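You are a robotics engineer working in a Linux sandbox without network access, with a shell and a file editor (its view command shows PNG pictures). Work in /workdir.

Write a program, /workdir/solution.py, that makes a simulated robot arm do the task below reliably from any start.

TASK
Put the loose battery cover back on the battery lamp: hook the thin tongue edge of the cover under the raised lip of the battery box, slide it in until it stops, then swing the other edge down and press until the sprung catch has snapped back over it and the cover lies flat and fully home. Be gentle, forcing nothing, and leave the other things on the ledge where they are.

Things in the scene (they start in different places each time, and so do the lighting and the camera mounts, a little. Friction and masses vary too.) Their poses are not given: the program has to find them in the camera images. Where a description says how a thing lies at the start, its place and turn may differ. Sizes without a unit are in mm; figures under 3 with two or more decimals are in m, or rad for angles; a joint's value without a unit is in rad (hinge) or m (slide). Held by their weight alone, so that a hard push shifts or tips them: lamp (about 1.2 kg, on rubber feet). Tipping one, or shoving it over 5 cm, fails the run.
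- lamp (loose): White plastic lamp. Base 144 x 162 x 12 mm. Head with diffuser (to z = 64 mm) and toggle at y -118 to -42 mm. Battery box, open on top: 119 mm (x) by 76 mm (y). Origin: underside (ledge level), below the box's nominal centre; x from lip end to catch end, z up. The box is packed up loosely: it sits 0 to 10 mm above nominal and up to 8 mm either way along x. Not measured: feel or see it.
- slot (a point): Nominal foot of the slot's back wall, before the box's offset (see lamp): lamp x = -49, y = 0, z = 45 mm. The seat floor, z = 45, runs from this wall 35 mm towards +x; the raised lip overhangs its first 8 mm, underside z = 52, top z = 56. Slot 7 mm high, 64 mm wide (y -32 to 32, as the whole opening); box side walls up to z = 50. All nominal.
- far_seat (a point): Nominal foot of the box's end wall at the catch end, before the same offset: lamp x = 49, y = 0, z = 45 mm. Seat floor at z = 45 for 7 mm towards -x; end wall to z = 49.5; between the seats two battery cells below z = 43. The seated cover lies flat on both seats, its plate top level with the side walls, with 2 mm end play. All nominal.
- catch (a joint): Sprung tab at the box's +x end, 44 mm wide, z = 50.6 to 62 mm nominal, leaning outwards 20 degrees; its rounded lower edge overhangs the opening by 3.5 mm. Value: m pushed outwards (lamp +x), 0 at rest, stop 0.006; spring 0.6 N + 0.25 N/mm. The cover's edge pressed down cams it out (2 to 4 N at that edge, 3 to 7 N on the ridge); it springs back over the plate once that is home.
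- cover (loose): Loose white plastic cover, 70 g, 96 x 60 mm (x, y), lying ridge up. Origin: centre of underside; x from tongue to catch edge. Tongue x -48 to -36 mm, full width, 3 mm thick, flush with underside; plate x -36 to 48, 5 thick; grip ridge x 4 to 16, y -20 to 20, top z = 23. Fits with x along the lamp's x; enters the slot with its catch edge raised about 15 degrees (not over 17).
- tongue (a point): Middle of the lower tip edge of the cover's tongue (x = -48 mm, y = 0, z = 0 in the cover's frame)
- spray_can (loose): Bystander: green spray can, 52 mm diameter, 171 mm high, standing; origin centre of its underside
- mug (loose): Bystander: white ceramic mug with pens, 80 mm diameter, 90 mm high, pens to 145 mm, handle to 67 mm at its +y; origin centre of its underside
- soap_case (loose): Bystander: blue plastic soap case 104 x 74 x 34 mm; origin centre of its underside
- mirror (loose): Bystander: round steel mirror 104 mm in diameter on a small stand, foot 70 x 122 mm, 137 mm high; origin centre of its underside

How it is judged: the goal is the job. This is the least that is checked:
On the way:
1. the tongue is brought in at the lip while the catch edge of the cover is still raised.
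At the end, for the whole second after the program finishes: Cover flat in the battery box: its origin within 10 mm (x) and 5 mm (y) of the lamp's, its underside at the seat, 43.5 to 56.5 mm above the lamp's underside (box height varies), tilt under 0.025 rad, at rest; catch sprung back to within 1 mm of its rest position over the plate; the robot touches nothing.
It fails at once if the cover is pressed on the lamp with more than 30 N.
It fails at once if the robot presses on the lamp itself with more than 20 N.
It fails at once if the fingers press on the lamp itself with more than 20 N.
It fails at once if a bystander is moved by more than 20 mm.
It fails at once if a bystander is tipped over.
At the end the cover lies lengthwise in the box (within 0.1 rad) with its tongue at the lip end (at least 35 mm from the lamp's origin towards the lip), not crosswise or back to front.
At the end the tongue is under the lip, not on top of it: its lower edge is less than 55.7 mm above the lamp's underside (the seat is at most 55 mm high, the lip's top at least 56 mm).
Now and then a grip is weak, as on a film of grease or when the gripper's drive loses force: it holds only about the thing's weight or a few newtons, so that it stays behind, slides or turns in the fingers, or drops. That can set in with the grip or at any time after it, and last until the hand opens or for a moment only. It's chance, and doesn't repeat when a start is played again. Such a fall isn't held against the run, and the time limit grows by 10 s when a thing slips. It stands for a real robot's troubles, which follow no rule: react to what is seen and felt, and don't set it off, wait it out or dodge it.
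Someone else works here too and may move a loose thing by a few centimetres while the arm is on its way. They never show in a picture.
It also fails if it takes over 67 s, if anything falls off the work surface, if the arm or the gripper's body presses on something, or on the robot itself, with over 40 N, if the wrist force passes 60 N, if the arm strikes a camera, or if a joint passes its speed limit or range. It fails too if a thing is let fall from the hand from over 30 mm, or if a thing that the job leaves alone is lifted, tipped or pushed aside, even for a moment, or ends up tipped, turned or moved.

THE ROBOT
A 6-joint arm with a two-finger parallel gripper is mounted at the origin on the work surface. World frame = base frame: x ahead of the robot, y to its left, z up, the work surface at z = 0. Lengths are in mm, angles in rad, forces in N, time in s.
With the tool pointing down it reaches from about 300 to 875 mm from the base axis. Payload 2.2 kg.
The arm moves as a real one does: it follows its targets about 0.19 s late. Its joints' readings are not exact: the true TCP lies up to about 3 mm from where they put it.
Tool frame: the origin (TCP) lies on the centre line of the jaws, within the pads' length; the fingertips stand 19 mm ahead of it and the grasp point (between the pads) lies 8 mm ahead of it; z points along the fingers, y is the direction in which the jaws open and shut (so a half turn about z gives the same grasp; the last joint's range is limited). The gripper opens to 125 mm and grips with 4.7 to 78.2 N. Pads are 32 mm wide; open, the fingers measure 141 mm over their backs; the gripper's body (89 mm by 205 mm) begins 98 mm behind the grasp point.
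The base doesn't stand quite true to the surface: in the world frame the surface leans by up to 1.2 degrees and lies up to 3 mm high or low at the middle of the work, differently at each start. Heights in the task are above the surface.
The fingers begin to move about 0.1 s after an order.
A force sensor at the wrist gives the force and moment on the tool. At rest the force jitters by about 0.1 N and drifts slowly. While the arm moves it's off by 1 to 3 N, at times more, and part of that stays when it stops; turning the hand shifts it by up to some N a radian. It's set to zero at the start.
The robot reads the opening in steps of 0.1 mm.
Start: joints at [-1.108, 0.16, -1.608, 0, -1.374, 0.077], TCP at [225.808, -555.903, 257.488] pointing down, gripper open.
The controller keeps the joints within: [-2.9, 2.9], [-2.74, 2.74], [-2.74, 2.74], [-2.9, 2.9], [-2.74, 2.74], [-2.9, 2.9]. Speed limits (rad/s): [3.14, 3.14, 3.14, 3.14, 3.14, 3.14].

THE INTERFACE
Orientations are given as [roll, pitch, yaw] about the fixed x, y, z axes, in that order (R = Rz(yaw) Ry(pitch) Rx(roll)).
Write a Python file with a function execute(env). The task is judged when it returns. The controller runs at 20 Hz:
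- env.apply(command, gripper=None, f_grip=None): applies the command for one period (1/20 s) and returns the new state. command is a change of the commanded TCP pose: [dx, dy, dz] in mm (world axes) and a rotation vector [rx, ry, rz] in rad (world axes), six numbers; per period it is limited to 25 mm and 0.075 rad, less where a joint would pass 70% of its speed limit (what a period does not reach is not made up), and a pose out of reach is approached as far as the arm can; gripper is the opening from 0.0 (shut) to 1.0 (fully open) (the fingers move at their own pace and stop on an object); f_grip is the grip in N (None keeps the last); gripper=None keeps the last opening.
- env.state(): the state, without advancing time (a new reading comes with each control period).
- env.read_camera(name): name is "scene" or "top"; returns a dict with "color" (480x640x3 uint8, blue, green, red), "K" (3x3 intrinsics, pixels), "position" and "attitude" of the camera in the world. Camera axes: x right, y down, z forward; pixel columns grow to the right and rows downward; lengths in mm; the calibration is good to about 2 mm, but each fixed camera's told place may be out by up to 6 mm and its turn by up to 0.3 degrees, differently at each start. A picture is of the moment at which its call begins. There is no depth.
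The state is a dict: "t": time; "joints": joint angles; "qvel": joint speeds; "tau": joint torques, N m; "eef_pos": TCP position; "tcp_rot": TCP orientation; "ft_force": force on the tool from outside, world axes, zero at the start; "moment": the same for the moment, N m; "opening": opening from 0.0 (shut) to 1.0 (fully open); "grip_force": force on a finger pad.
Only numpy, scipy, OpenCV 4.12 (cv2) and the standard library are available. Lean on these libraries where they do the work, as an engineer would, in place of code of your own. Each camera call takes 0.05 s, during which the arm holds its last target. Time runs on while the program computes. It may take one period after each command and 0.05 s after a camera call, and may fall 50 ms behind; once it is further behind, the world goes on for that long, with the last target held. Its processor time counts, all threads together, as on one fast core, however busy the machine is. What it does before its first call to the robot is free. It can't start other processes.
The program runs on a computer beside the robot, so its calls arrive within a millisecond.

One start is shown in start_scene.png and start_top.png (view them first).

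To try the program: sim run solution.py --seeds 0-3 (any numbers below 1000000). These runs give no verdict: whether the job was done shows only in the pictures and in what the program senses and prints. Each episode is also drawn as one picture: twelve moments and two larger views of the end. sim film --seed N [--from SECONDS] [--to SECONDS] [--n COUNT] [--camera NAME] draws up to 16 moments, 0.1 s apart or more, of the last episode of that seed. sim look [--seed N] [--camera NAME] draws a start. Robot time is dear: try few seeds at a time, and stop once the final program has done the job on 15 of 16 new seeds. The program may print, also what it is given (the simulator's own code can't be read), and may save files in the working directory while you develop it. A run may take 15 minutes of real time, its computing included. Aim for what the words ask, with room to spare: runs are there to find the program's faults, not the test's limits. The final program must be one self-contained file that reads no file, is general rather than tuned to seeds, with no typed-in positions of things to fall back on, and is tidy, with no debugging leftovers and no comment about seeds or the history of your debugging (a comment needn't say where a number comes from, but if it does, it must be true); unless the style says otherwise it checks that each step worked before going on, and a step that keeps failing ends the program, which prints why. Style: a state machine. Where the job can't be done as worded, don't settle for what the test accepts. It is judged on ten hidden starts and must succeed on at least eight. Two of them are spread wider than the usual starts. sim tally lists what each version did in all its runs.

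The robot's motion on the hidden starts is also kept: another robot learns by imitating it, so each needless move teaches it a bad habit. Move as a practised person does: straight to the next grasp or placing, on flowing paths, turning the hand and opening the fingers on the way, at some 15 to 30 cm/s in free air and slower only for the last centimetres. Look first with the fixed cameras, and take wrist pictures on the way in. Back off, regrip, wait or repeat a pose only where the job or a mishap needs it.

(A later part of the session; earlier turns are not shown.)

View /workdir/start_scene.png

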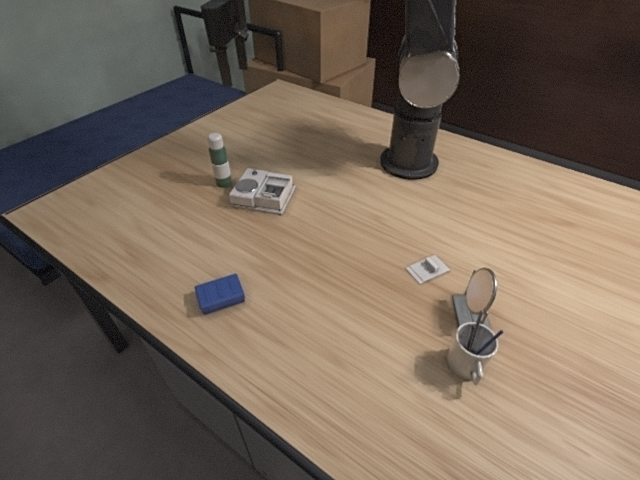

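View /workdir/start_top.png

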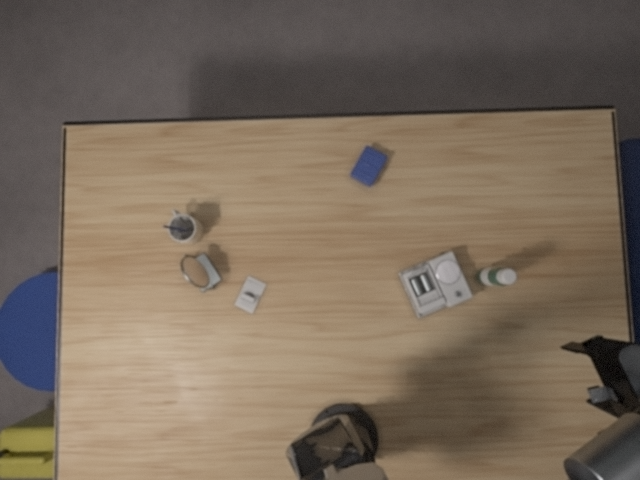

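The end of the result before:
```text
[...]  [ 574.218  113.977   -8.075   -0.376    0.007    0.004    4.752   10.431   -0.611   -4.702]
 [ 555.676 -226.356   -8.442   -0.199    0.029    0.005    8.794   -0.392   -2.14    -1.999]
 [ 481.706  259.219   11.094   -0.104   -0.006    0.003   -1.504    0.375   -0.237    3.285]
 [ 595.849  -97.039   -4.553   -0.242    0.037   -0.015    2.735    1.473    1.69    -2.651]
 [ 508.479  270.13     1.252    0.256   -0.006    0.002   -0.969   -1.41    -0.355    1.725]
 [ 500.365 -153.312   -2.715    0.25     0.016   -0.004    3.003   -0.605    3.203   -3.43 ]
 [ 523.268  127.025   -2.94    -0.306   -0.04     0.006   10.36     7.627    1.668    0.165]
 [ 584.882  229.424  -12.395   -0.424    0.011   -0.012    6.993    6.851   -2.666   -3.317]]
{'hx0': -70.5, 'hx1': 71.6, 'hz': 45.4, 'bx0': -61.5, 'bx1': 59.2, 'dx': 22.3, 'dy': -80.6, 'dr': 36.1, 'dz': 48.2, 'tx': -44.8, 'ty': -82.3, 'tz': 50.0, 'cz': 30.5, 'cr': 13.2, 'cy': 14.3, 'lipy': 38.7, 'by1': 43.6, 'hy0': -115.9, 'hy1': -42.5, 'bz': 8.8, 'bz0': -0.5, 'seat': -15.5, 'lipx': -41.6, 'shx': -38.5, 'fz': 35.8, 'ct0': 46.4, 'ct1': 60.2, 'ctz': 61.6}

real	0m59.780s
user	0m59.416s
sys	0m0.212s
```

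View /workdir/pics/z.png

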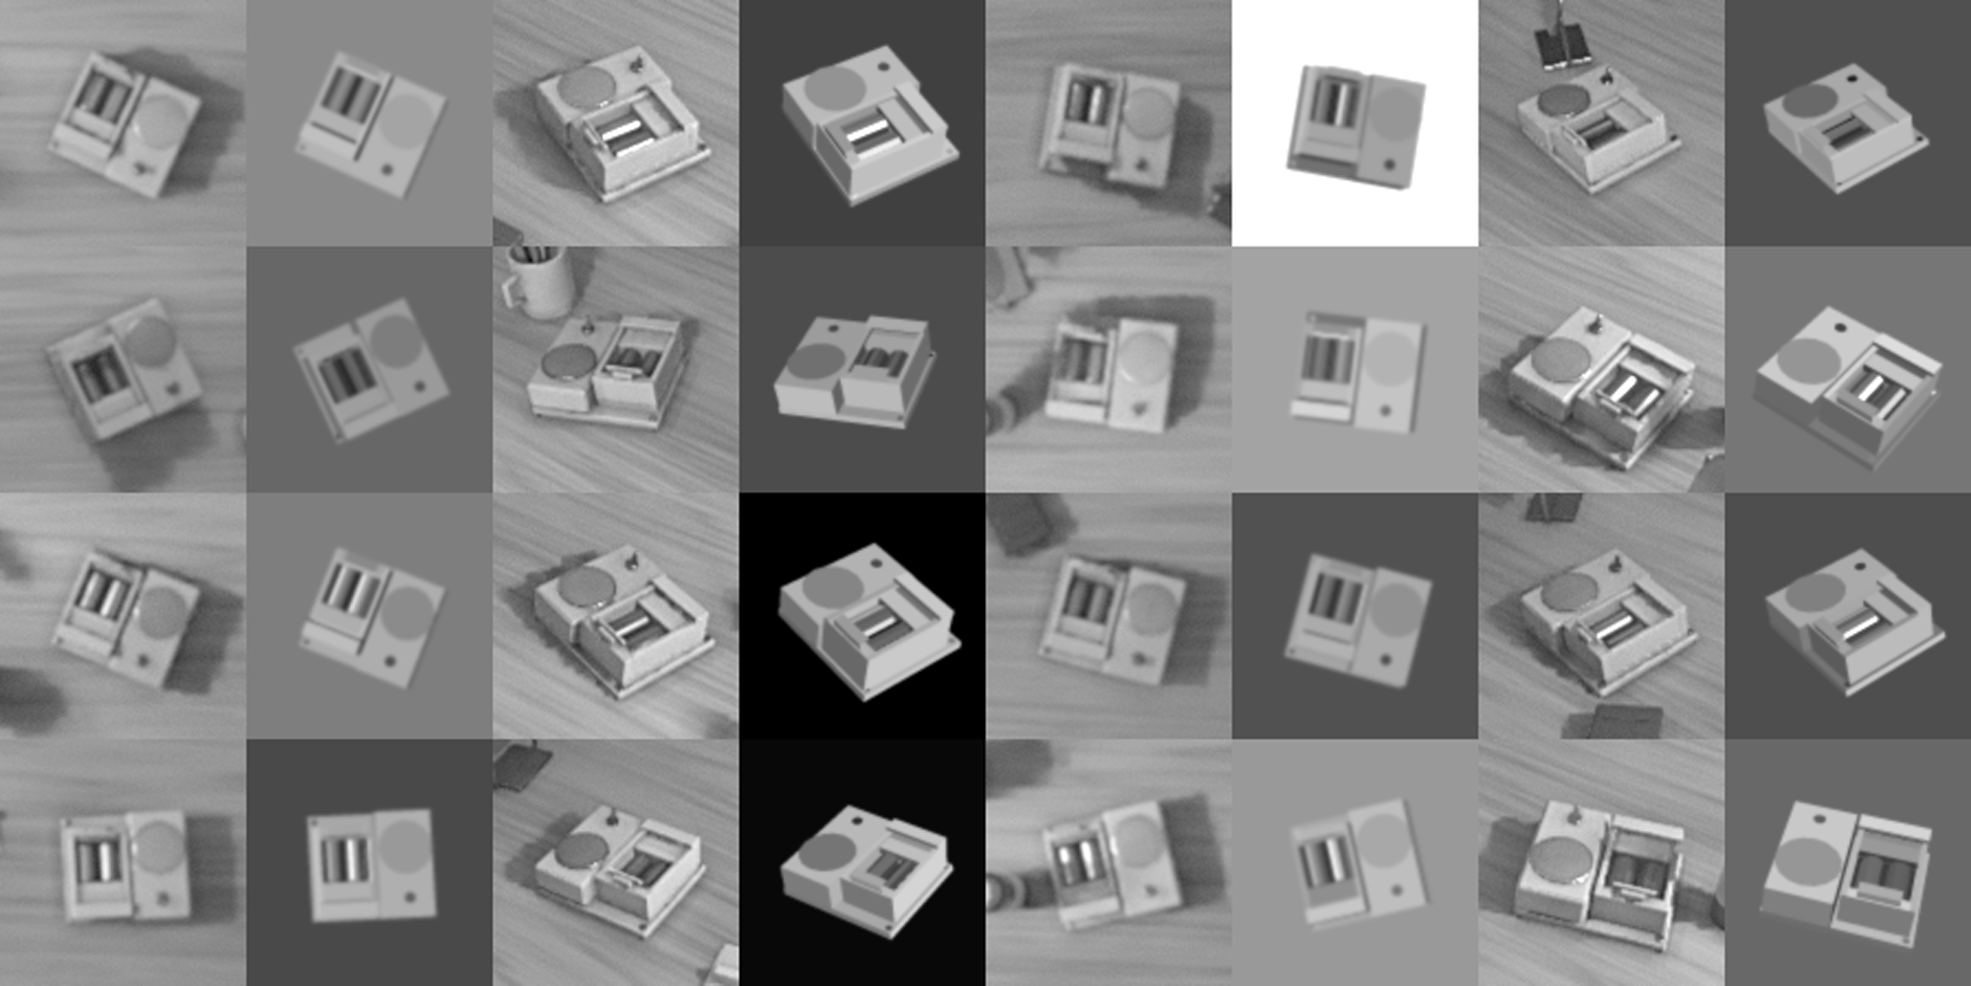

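```bash
cd /workdir; cat > part_vision.py <<'E'
"""Put the battery cover back on the lamp: hook the tongue under the lip, slide it in, press it home.

The lamp and the cover are found by fitting drawn models to the two fixed cameras' pictures; the
last millimetres are felt with the wrist sensor. Lengths in mm, angles in rad, forces in N.
"""
import cv2
import numpy as np
from scipy.spatial.transform import Rotation

cv2.setNumThreads(1)


def rpy(roll, pitch, yaw):
    return Rotation.from_euler("xyz", [roll, pitch, yaw]).as_matrix()


def wrap(angle):
    return (angle + np.pi) % (2 * np.pi) - np.pi


# ---------------------------------------------------------------------------- pictures

class View:
    """One picture with its camera. The wooden surface is told from other things by its hue."""

    def __init__(self, env, name):
        shot = env.read_camera(name)
        self.name, self.K = name, np.asarray(shot["K"], float)
        self.pos, self.R = np.asarray(shot["position"], float), rpy(*shot["attitude"])
        self.blur = 0.9 if name == "top" else 0.55
        blue, green, red = cv2.split(shot["color"].astype(np.float32))
        ratio = (blue + 1) / (red + 1)
        grid = np.stack(np.meshgrid(np.linspace(300, 800, 25), np.linspace(-450, 450, 40), 0.0), -1)
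        u, v = np.clip(self.project(grid.reshape(-1, 3)).astype(int), 0, [639, 479]).T
        wood, level = np.median(ratio[v, u]), np.median(green[v, u])
        self.hue = ratio / wood - 1                  # 0 on wood, lit or shaded; about 0.3 on white
        self.planes = cv2.merge([(blue - wood * red) * (3 / level), green / level])  # whiteness, brightness

    def project(self, points):
        q = (points - self.pos) @ self.R
        return q[..., :2] / q[..., 2:] * self.K[0, 0] + self.K[:2, 2]

    def ray(self, pixel):
        d = self.R @ np.r_[(pixel - self.K[:2, 2]) / self.K[0, 0], 1]
        return d / np.linalg.norm(d)

    def plan(self, image, z, corner, size, cell):
        """The image as seen from straight above on the plane at height z (columns x, rows y)."""
        to_ray = np.c_[[cell, 0, 0], [0, cell, 0], np.r_[corner, z] - self.pos]
        return cv2.warpPerspective(image, self.K @ self.R.T @ to_ray, size,
                                   flags=cv2.INTER_LINEAR | cv2.WARP_INVERSE_MAP)

    def white(self):
        """1 where the picture shows something pale and colourless, 0 on wood."""
        pale = np.clip((self.planes[..., 1] - 0.5) / 0.25, 0, 1)
        return np.clip((self.hue - 0.06) / 0.14, 0, 1) * (self.hue < 0.7) * pale


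CELL = 4.0


def match_plan(plan, template, yaws):
    """Best (score, xy from the plan's corner, yaw) of a plan-view template, given as template(x, y)."""
    gx, gy = np.meshgrid(*[np.arange(-template.reach, template.reach + 1, CELL)] * 2)
    best = (-1.0, None, None)
    for yaw in yaws:
        c, s = np.cos(yaw), np.sin(yaw)
        weights = template(c * gx + s * gy, c * gy - s * gx).astype(np.float32)
        _, score, _, at = cv2.minMaxLoc(cv2.matchTemplate(plan, weights, cv2.TM_CCORR))
        if score > best[0]:
            best = (score, np.array(at) * CELL + template.reach, yaw)
    return best


def cover_template(x, y):
    outside = np.maximum(abs(x) - 48, abs(y) - 30)
    body, ring = outside < -1, (outside > 3) & (outside < 14)
    return body / body.sum() - ring / ring.sum()


def lamp_template(x, y):
    """Centred on the lamp's base: a pale rectangle with the dark cells off its middle."""
    outside = np.maximum(abs(x) - 72, abs(y) - 81)
    cells = (abs(x - 14) < 26) & (abs(y - 37) < 28)
    body, ring = (outside < -2) & ~cells, (outside > 6) & (outside < 20)
    return body / body.sum() - ring / ring.sum() - 0.25 * cells / cells.sum()


cover_template.reach, lamp_template.reach = 76, 136


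# ---------------------------------------------------------------------------- models

def box(x0, x1, y0, y1, z0, z1):
    """Faces of a box as (shade group, corners), in the order top, +x, -x, +y, -y."""
    return [("z", [(x0, y0, z1), (x1, y0, z1), (x1, y1, z1), (x0, y1, z1)]),
            ("+x", [(x1, y0, z0), (x1, y1, z0), (x1, y1, z1), (x1, y0, z1)]),
            ("-x", [(x0, y1, z0), (x0, y0, z0), (x0, y0, z1), (x0, y1, z1)]),
            ("+y", [(x1, y1, z0), (x0, y1, z0), (x0, y1, z1), (x1, y1, z1)]),
            ("-y", [(x0, y0, z0), (x1, y0, z0), (x1, y0, z1), (x0, y0, z1)])]


def disc(x, y, z, radius, corners):
    a = np.arange(corners) * 2 * np.pi / corners
    return [(None, np.c_[x + radius * np.cos(a), y + radius * np.sin(a), np.full(corners, z)])]


def unshared(faces):
    return [(None, corners) for _, corners in faces]


class Mesh:
    """The faces of some parts that an eye can see, in drawing order (far to near)."""

    def __init__(self, parts, eye):
        corners, self.part, self.groups = [], [], ["background"]
        for index, faces in parts:
            for group, c in faces:
                c = np.asarray(c, float)
                if np.dot(np.cross(c[1] - c[0], c[2] - c[1]), eye - c[0]) > 0:
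                    corners.append(c)
                    self.part += [index] * len(c)
                    self.groups.append(group or str(len(self.groups)))
        self.points, self.part = np.concatenate(corners), np.array(self.part)
        self.ends = np.cumsum([0] + [len(c) for c in corners])
        self.groups = np.array(self.groups)


def lamp_mesh(eye):
    """Part 0 is the base with the head, part 1 the battery box. Sizes not given were fitted to pictures."""
    base = box(-72, 72, -118, 43.6, 2.5, 12) + disc(66, 36, 12, 4, 6) + disc(-62, 36, 12, 4, 6)
    head = (box(-70.5, 71.6, -116, -42.5, 12, 48.5) + disc(22.3, -80.6, 51.3, 36, 16)
            + disc(-44.8, -82.3, 53, 7, 8))
    inside = box(-14, 42, -32, 32, 0, 35)[:1] + [box(-49, 49, 32, 38, 35, 50)[4],
                                                 box(-49, 49, -38, -32, 35, 50)[3],
                                                 box(-49, -15, -32, 32, 35, 45)[1]]
    a = np.radians([-10, 40, 73, 107, 140, 190])
    for side in (-1, 1) if eye[1] > 0 else (1, -1):
        y, z = side * 14.3 - 13.2 * np.cos(a), 30 + 13.2 * np.sin(a)
        inside += [(None, [(-13, y[i], z[i]), (41, y[i], z[i]), (41, y[i + 1], z[i + 1]),
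                           (-13, y[i + 1], z[i + 1])]) for i in range(5)]
    seats = (box(-49, -15, -32, 32, 0, 45)[:1] + box(42, 49, -32, 32, 0, 45)[:1]
             + unshared(box(-49, -39, -32, 32, 0, 45)[:1] + box(-61, -49, -32, 32, 45, 52)[1:2]))
    walls = (box(-61, 59, -38, 38, 10, 50)[1:] + box(-61, 59, 32, 38, 0, 50)[:1]
             + box(-61, 59, -38, -32, 0, 50)[:1] + box(49, 59, -32, 32, 0, 49.5)[:1])
    lip = box(-61, -41.3, -38.5, 38.5, 50, 56)
    lip[1] = box(-61, -41.3, -38.5, 38.5, 52, 56)[1]
    profile = [(45.5, 51), (47, 61.6), (59, 60.6), (56, 50)]
    catch = [(None, [(x0, -22, z0), (x1, -22, z1), (x1, 22, z1), (x0, 22, z0)])
             for (x0, z0), (x1, z1) in zip(profile, profile[1:])]
    upper = [(0, head), (1, unshared(inside) + seats + walls + lip + catch)]
    return Mesh([(0, base)] + (upper if eye[1] > -40 else upper[::-1]), eye)


def cover_mesh(eye):
    tongue, plate = box(-48, -36, -30, 30, 0, 3), box(-36, 48, -30, 30, 0, 5)
    flat = tongue + plate if eye[0] > -36 else plate + tongue
    return Mesh([(0, flat + box(4, 16, -20, 20, 5, 23))], eye)


# ---------------------------------------------------------------------------- model fitting

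FINE = 4        # drawing pixels per picture pixel


class Drawing:
    """Compares a mesh with one picture. The faces' shades are unknown and are solved for."""

    def __init__(self, view, mesh, pixels):
        self.view, self.mesh = view, mesh
        self.corner = np.clip(np.floor(pixels.min(0)) - 8, 0, [620, 460]).astype(int)
        self.w, self.h = np.clip(np.ceil(pixels.max(0)) + 9, self.corner + 16, [640, 480]).astype(int) - self.corner
        u, v = self.corner
        self.seen = view.planes[v:v + self.h, u:u + self.w]
        self.cell = (np.arange(self.h * FINE)[:, None] // FINE * self.w + np.arange(self.w * FINE) // FINE)

    def labels(self, pixels):
        points = np.round(((pixels - self.corner + 0.5) * FINE - 0.5) * 16).astype(np.int32)
        image = np.zeros((self.h * FINE, self.w * FINE), np.uint8)
        ends = self.mesh.ends
        for i in range(len(ends) - 1):
            cv2.fillConvexPoly(image, points[ends[i]:ends[i + 1]], i + 1, cv2.LINE_8, 4)
        return image

    def shaded(self, pixels, shades):
        labels = self.labels(pixels)
        return cv2.merge([cv2.resize(cv2.LUT(labels, table), (self.w, self.h), interpolation=cv2.INTER_AREA)
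                          for table in shades])

    def compare(self, place, p, steps, soften):
        """Gauss-Newton normal equations and the misfit at the parameters p; place(p) gives the pixels."""
        n, blur = len(self.mesh.groups), float(np.hypot(self.view.blur, soften))
        share = np.bincount((self.cell * n + self.labels(place(p))).ravel(), minlength=self.w * self.h * n)
        share = cv2.GaussianBlur(share.reshape(self.h, self.w, n).astype(np.float32) / FINE ** 2, (0, 0), blur)
        near = cv2.dilate((share[..., 0] < 0.5).astype(np.uint8), np.ones((7, 7))) > 0
        seen = (cv2.GaussianBlur(self.seen, (0, 0), soften) if soften else self.seen)[near]
        share = share[near]
        counted = np.stack([np.ones(len(share)), share[:, 0] < 0.1]).astype(np.float32)  # wood's brightness isn't
        alike = (self.mesh.groups[:, None] == self.mesh.groups) * (share.sum(0) + 1e-3)
        spread = np.eye(n) - alike / alike.sum(1, keepdims=True)
        tie = 12 * spread.T @ spread + 1e-3 * np.eye(n)
        shades, solved, misfit = np.zeros((2, 256), np.float32), [], 0.0
        for k in (0, 1):
            trust = counted[k]
            for _ in range(2):
                weight, weighted = trust, share * trust[:, None]
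                inverse = np.linalg.inv(weighted.T @ share + tie)
                shades[k, :n] = inverse @ (weighted.T @ seen[:, k])
                error = seen[:, k] - share @ shades[k, :n]
                trust = counted[k] / (1 + (error / 0.15) ** 2)
            solved.append((weight, weighted, inverse, error))
            misfit += counted[k] @ np.log1p((error / 0.15) ** 2) / counted.sum()
        slope = np.zeros((len(share), 2, len(p)), np.float32)
        for i in np.flatnonzero(steps):
            d = np.eye(len(p))[i] * steps[i]
            change = self.shaded(place(p + d), shades) - self.shaded(place(p - d), shades)
            slope[..., i] = cv2.GaussianBlur(change, (0, 0), blur)[near] / (2 * steps[i])
        H, g = 0.0, 0.0
        for k, (weight, weighted, inverse, error) in enumerate(solved):
            J = slope[:, k]
            B = weighted.T @ J
            H = H + (J * weight[:, None]).T @ J - B.T @ inverse @ B
            g = g + J.T @ (weight * error)
        self.shades = shades
        return H / 0.15 ** 2, g / 0.15 ** 2, misfit


# Parameters of a thing: x, y, z, roll, pitch, yaw, the battery box's offsets along x and z, and a
# sideways shift in the scene picture that takes up the disagreement between the two cameras.
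STEPS = np.array([1, 1, 1, 0.02, 0.02, 0.02, 1, 1, 0.4])
FREE = 1e3


def pixels_of(view, points, part, p):
    local = points + np.multiply.outer(part, [p[6], 0, p[7]])
    return view.project(local @ rpy(*p[3:6]).T + p[:3]) + [p[8] * (view.name == "scene"), 0]


def fit(views, make_mesh, start, sigma, softening):
    """Generator that refines the parameters a slice at a time; returns them with the misfit."""
    p, sigma = np.array(start, float), np.array(sigma, float)
    steps, stiffness = STEPS * (sigma > 0), 1 / np.maximum(sigma, 1e-6) ** 2
    meshes = [make_mesh((view.pos - p[:3]) @ rpy(*p[3:6])) for view in views]
    for soften in softening:
        H, g, misfit = np.diag(stiffness), stiffness * (start - p), 0.0
        for view, mesh in zip(views, meshes):
            def place(q):
                return pixels_of(view, mesh.points, mesh.part, q)
            dH, dg, dm = Drawing(view, mesh, place(p)).compare(place, p, steps, soften)
            H, g, misfit = H + dH, g + dg, misfit + dm / len(views)
            yield
        p = p + np.clip(1.4 * np.linalg.solve(H, g), -8 * STEPS, 8 * STEPS)
    return p, misfit


def finish(job):
    """Runs a generator to its end and gives its result."""
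    while True:
        try:
            next(job)
        except StopIteration as done:
            return done.value


AREA, AREA_SIZE = np.array([120.0, -720.0]), (210, 360)     # the part of the surface that is searched


def find_lamp(top, scene):
    plan = top.plan(top.white(), 40, AREA, AREA_SIZE, CELL)
    n = int(150 / CELL)
    blob = 1.5 * cv2.blur(plan, (n, n)) - cv2.blur(plan, (2 * n, 2 * n))
    at = np.array(cv2.minMaxLoc(blob)[3]) * CELL + AREA - 180
    plan = top.plan(top.white(), 40, at, (91, 91), CELL)
    score, xy, yaw = match_plan(plan, lamp_template, np.radians(np.arange(-180, 180, 6)))
    if score < 0.5:
        return None
    start = np.r_[at + xy + rpy(0, 0, yaw)[:2, 1] * 37, 0, 0, 0, yaw, 0, 5, 0]
    sigma = [FREE, FREE, FREE, 0.006, 0.006, FREE, 5, 3, 5]
    return (yield from fit([top, scene], lamp_mesh, start, sigma, [2.5, 2, 1.5, 1, 0.5, 0, 0, 0]))


def find_cover(views, corner, size, z):
    """The cover lying flat near height z within the given plan area, or None."""
    plan = np.mean([view.plan(view.white(), z + 4, corner, size, CELL) for view in views], 0)
    score, xy, yaw = match_plan(plan, cover_template, np.radians(np.arange(-90, 90, 10)))
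    if score < 0.45:
        return None
    both = len(views) > 1
    sigma = [FREE, FREE, FREE * both, 0, 0, FREE, 0, 0, 5 * both]
    fits = []
    for turn in (0, np.pi):
        start = np.r_[corner + xy, z, 0, 0, wrap(yaw + turn), 0, 0, 0]
        fits.append((yield from fit(views, cover_mesh, start, sigma, [2, 1.5, 1, 0.5, 0, 0])))
    fits.sort(key=lambda f: f[1])
    print(score, fits[0][1], fits[1][1])
    return fits[0]
E
cat > tv.py <<'E'
from part_vision import *
import pickle,time
np.set_printoptions(precision=3,suppress=True,linewidth=170)
class E:
    def __init__(s,d,i): s.d=d;s.i=i
    def read_camera(s,n): return s.d[n][s.i]
def show(v,mk,p,size=110):
    m=mk((v.pos-p[:3])@rpy(*p[3:6])); pl=lambda q:pixels_of(v,m.points,m.part,q)
    D=Drawing(v,m,pl(p)); D.compare(pl,p,np.zeros(9),0); r=D.shaded(pl(p),D.shades)
    o=np.zeros((size,2*size)); o[:D.h,:D.w]=D.seen[:size,:size,1]; o[:D.h,size:size+D.w]=r[:size,:size,1]; return o
if __name__=='__main__':
  rows=[]
  for s in range(12):
    d=pickle.load(open(f'data/s{s}.pkl','rb'))
    for i in (0,1):
        t=time.time(); e=E(d,i); top,sc=View(e,'top'),View(e,'scene'); t1=time.time()
        l=finish(find_lamp(top,sc)); t2=time.time()
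        c=finish(find_cover([top,sc],AREA,AREA_SIZE,0)); t3=time.time()
        print(s,'L',l[0],round(l[1],3),'%.3f %.2f %.2f'%(t1-t,t2-t1,t3-t2)); print('   C',c[0])
    rows.append(np.hstack([show(v,cover_mesh,c[0],70) for v in(top,sc)]))
  cv2.imwrite('pics/z.png',cv2.resize(np.clip(np.hstack([np.vstack(rows[:6]),np.vstack(rows[6:])])*150,0,255).astype('uint8'),None,fx=3,fy=3,interpolation=cv2.INTER_CUBIC))
E
OPENBLAS_NUM_THREADS=1 python3 tv.py
```

View /workdir/pics/z.png

```text
0.8230974078178406 0.13180089 0.25197017
0 L [570.758 118.998  15.127   0.015  -0.011  -0.432   9.615   5.446   2.051] 0.235 0.021 0.40 0.13
   C [ 578.358 -167.806   11.673    0.       0.       0.108    0.       0.       1.25 ]
0.8212603330612183 0.13339217 0.25247428
0 L [570.822 118.849  14.817   0.011  -0.015  -0.43    9.801   5.931   2.101] 0.232 0.013 0.36 0.13
   C [ 578.427 -167.887   11.82     0.       0.       0.107    0.       0.       1.291]
0.8684897422790527 0.21724065 0.23802134
1 L [ 533.613 -207.178   -2.722    0.011   -0.009    0.407   -4.894    6.817   -3.43 ] 0.18 0.011 0.34 0.12
   C [599.311 252.712  -5.216   0.      0.      2.518   0.      0.     -4.639]
0.8685559034347534 0.21693696 0.23826316
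1 L [ 533.613 -207.101   -2.635    0.013   -0.01     0.407   -4.737    6.712   -3.432] 0.18 0.009 0.33 0.14
   C [599.431 252.817  -4.942   0.      0.      2.518   0.      0.     -4.638]
0.8274752497673035 0.2809743 0.3073651
2 L [519.267 188.107   2.983   0.038  -0.007  -0.366   4.429   2.709   2.608] 0.268 0.014 0.37 0.11
   C [ 636.669 -103.509   -3.972    0.       0.      -1.02     0.       0.       3.437]
0.8265151381492615 0.2821237 0.3080171
2 L [519.202 187.547   2.046   0.031  -0.006  -0.366   5.65    5.125   2.805] 0.274 0.007 0.42 0.13
   C [ 636.62  -103.541   -3.991    0.       0.      -1.023    0.       0.       3.377]
0.9074258208274841 0.1674329 0.2925684
3 L [536.165 -87.263  -8.177   0.006  -0.014   0.068  -5.42    4.258   1.106] 0.202 0.010 0.31 0.12
   C [594.24   85.178  -6.625   0.      0.      0.24    0.      0.      1.425]
0.9092593193054199 0.16797626 0.28971115
3 L [536.232 -87.344  -8.239   0.006  -0.015   0.068  -5.872   3.791   1.131] 0.203 0.010 0.31 0.12
   C [594.312  85.247  -6.608   0.      0.      0.24    0.      0.      1.467]
0.9175814986228943 0.18945986 0.20634061
4 L [573.21  114.194   5.996   0.019   0.008  -0.377   3.359   7.252  -0.445] 0.267 0.008 0.35 0.12
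   C [ 645.587 -163.663    4.077    0.       0.      -2.393    0.       0.      -1.001]
0.917222261428833 0.18885535 0.20512074
4 L [573.35  114.238   6.061   0.02    0.006  -0.377   3.169   6.958  -0.503] 0.27 0.008 0.33 0.13
   C [ 645.575 -163.864    3.818    0.       0.      -2.39     0.       0.      -0.96 ]
0.939558744430542 0.31123883 0.31131575
5 L [ 554.984 -224.075   -3.308    0.031    0.007   -0.2      8.854    3.134   -2.5  ] 0.199 0.018 0.35 0.14
   C [569.124 189.865   4.648   0.      0.      0.706   0.      0.     -1.299]
0.9413112998008728 0.3123611 0.31312674
5 L [ 554.91  -224.102   -3.51     0.029    0.004   -0.198    9.012    3.581   -2.55 ] 0.201 0.009 0.34 0.12
   C [569.162 189.821   4.665   0.      0.      0.707   0.      0.     -1.285]
0.8698059320449829 0.2478038 0.26984373
6 L [481.495 261.317  -1.967   0.003   0.01   -0.107  -2.488   2.297  -0.279] 0.268 0.008 0.40 0.13
   C [ 575.986 -139.184   -4.005    0.       0.      -0.358    0.       0.      -0.515]
0.8717746734619141 0.24789277 0.26818138
6 L [481.426 261.18   -2.28   -0.      0.011  -0.107  -2.377   2.637  -0.263] 0.265 0.009 0.36 0.12
   C [ 576.147 -139.252   -4.143    0.       0.      -0.361    0.       0.      -0.444]
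0.9194982051849365 0.26806527 0.36107385
7 L [594.421 -95.855   1.422   0.031  -0.008  -0.242   2.353   2.893   1.58 ] 0.214 0.009 0.42 0.14
   C [593.55  137.715   2.579   0.      0.     -0.565   0.      0.      1.889]
0.9198505282402039 0.2699894 0.3592143
7 L [594.469 -95.68    1.678   0.034  -0.008  -0.243   2.304   2.644   1.599] 0.213 0.012 0.38 0.14
   C [593.407 137.786   2.458   0.      0.     -0.566   0.      0.      1.871]
0.8970587253570557 0.21159276 0.2561468
8 L [508.476 270.943  -7.514  -0.003   0.002   0.255  -0.4     2.704  -0.357] 0.276 0.012 0.39 0.13
   C [ 534.853 -262.345   -4.326    0.       0.      -1.166    0.       0.      -0.843]
0.8966091871261597 0.21205722 0.25509393
8 L [508.44  270.938  -7.475  -0.004   0.001   0.256  -0.04    3.027  -0.367] 0.276 0.010 0.37 0.13
   C [ 534.933 -262.282   -4.242    0.       0.      -1.166    0.       0.      -0.814]
0.870858907699585 0.23115706 0.24886951
9 L [ 499.871 -150.219    7.547    0.02    -0.003    0.25     3.37     3.39     2.753] 0.186 0.009 0.36 0.13
   C [651.131  90.992   1.604   0.      0.     -2.381   0.      0.      2.448]
0.8705124855041504 0.23226398 0.25055337
9 L [ 500.008 -150.695    6.786    0.012   -0.004    0.251    3.182    3.792    2.84 ] 0.186 0.010 0.34 0.12
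   C [650.938  91.095   1.557   0.      0.     -2.385   0.      0.      2.35 ]
0.9271921515464783 0.22152719 0.22976035
10 L [524.628 129.635  -0.379   0.02    0.013  -0.314   9.338   4.725   1.378] 0.22 0.010 0.37 0.11
   C [ 477.368 -264.338   -3.537    0.       0.       1.079    0.       0.       0.341]
0.9275326728820801 0.21889032 0.22939801
10 L [524.63  129.496  -0.372   0.02    0.015  -0.316   9.088   4.495   1.427] 0.221 0.008 0.36 0.12
   C [ 477.584 -264.295   -3.486    0.       0.       1.082    0.       0.       0.396]
0.8989589810371399 0.12674275 0.18425171
11 L [584.616 228.818  -3.41    0.014  -0.001  -0.426   3.098   0.151  -2.386] 0.231 0.021 0.41 0.12
   C [ 586.325 -193.535   -3.501    0.       0.       2.833    0.       0.      -2.055]
0.8975701332092285 0.12731186 0.1861797
11 L [584.383 229.046  -3.171   0.018  -0.001  -0.423   4.084   1.62   -2.439] 0.245 0.006 0.34 0.09
   C [ 586.351 -193.394   -3.358    0.       0.       2.833    0.       0.      -2.094]
```

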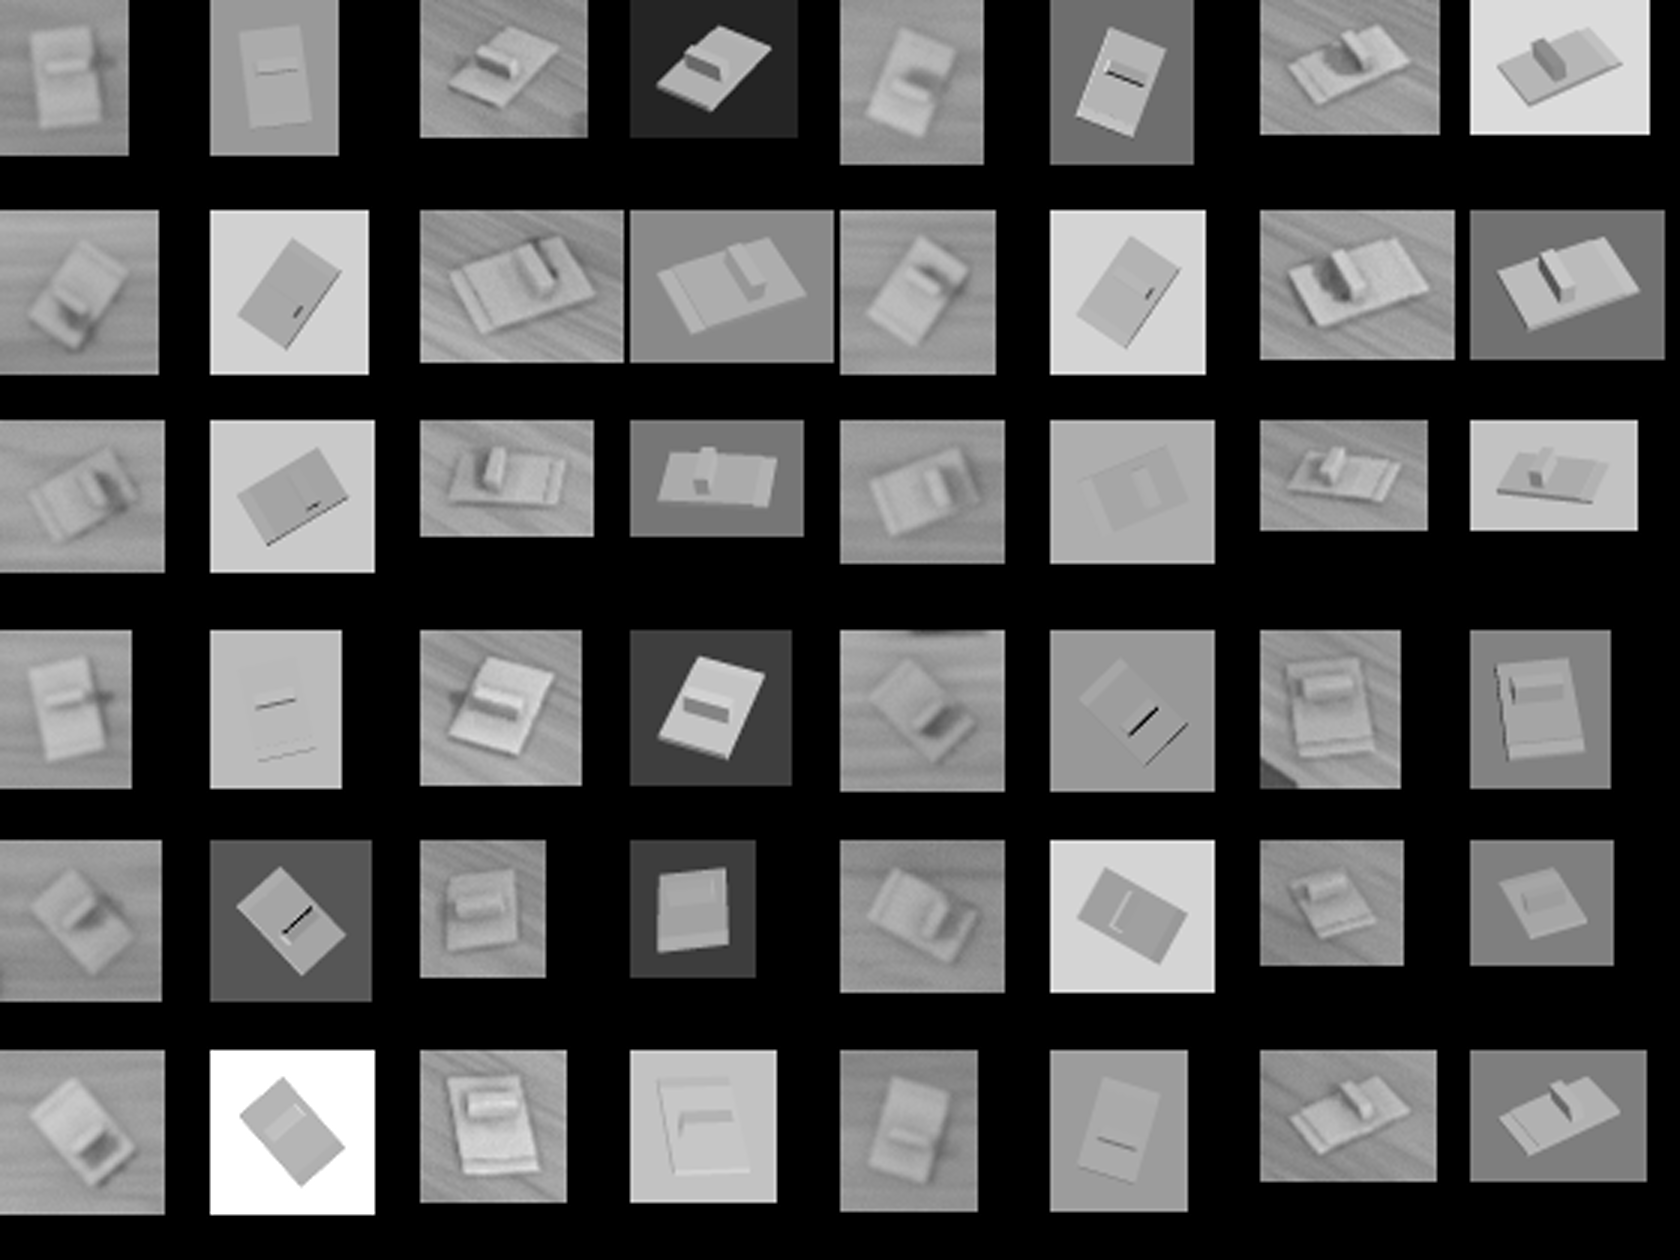

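```bash
cd /workdir; cat > tf.py <<'E'
from tv import *
def strip(v,p,xs,half,z):
    P=np.stack(np.meshgrid(xs,np.linspace(-half,half,12),z),-1).reshape(-1,3)
    uv=pixels_of(v,P,np.zeros(len(P)),p).astype(np.float32)
    return cv2.remap(v.planes[...,1].copy(),uv[None],None,cv2.INTER_CUBIC).mean()
for s in range(12):
    d=pickle.load(open(f'data/s{s}.pkl','rb')); e=E(d,0); top,sc=View(e,'top'),View(e,'scene')
    p=finish(find_cover([top,sc],AREA,AREA_SIZE,0))[0]
    out=[]
    for v in (top,sc):
        f=[]
        for t in (0,np.pi):
            q=p.copy(); q[5]+=t
            ridge=strip(v,q,[7,10,13],16,23)-(strip(v,q,[0,2],16,5)+strip(v,q,[18,20],16,5))/2
            r2=strip(v,q,[7,10,13],16,23)-(strip(v,q,[-1,1],16,23)+strip(v,q,[19,21],16,23))/2
            step=(strip(v,q,[-43,-42],22,3)+strip(v,q,[-32,-31],22,5))/2-strip(v,q,[-37.5,-36.5],22,3.5)
            f.append([ridge,r2,step])
        out+=list(np.subtract(*f))
    print(s,np.array(out))
E
OPENBLAS_NUM_THREADS=1 python3 tf.py | grep '\['
```

```text
0 [0.13  0.127 0.038 0.176 0.27  0.056]
1 [0.174 0.17  0.094 0.149 0.311 0.216]
2 [0.13  0.212 0.078 0.222 0.327 0.175]
3 [0.135 0.112 0.02  0.21  0.298 0.034]
4 [-0.235 -0.281 -0.029 -0.11  -0.031 -0.007]
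5 [-0.281 -0.278 -0.053 -0.171 -0.234 -0.139]
6 [-0.215 -0.285 -0.038 -0.436 -0.3   -0.093]
7 [0.21  0.234 0.079 0.367 0.395 0.028]
8 [0.114 0.238 0.044 0.222 0.231 0.139]
9 [0.176 0.208 0.095 0.238 0.245 0.09 ]
10 [-0.131 -0.199 -0.054 -0.059 -0.035 -0.104]
11 [0.088 0.113 0.043 0.225 0.232 0.156]
```

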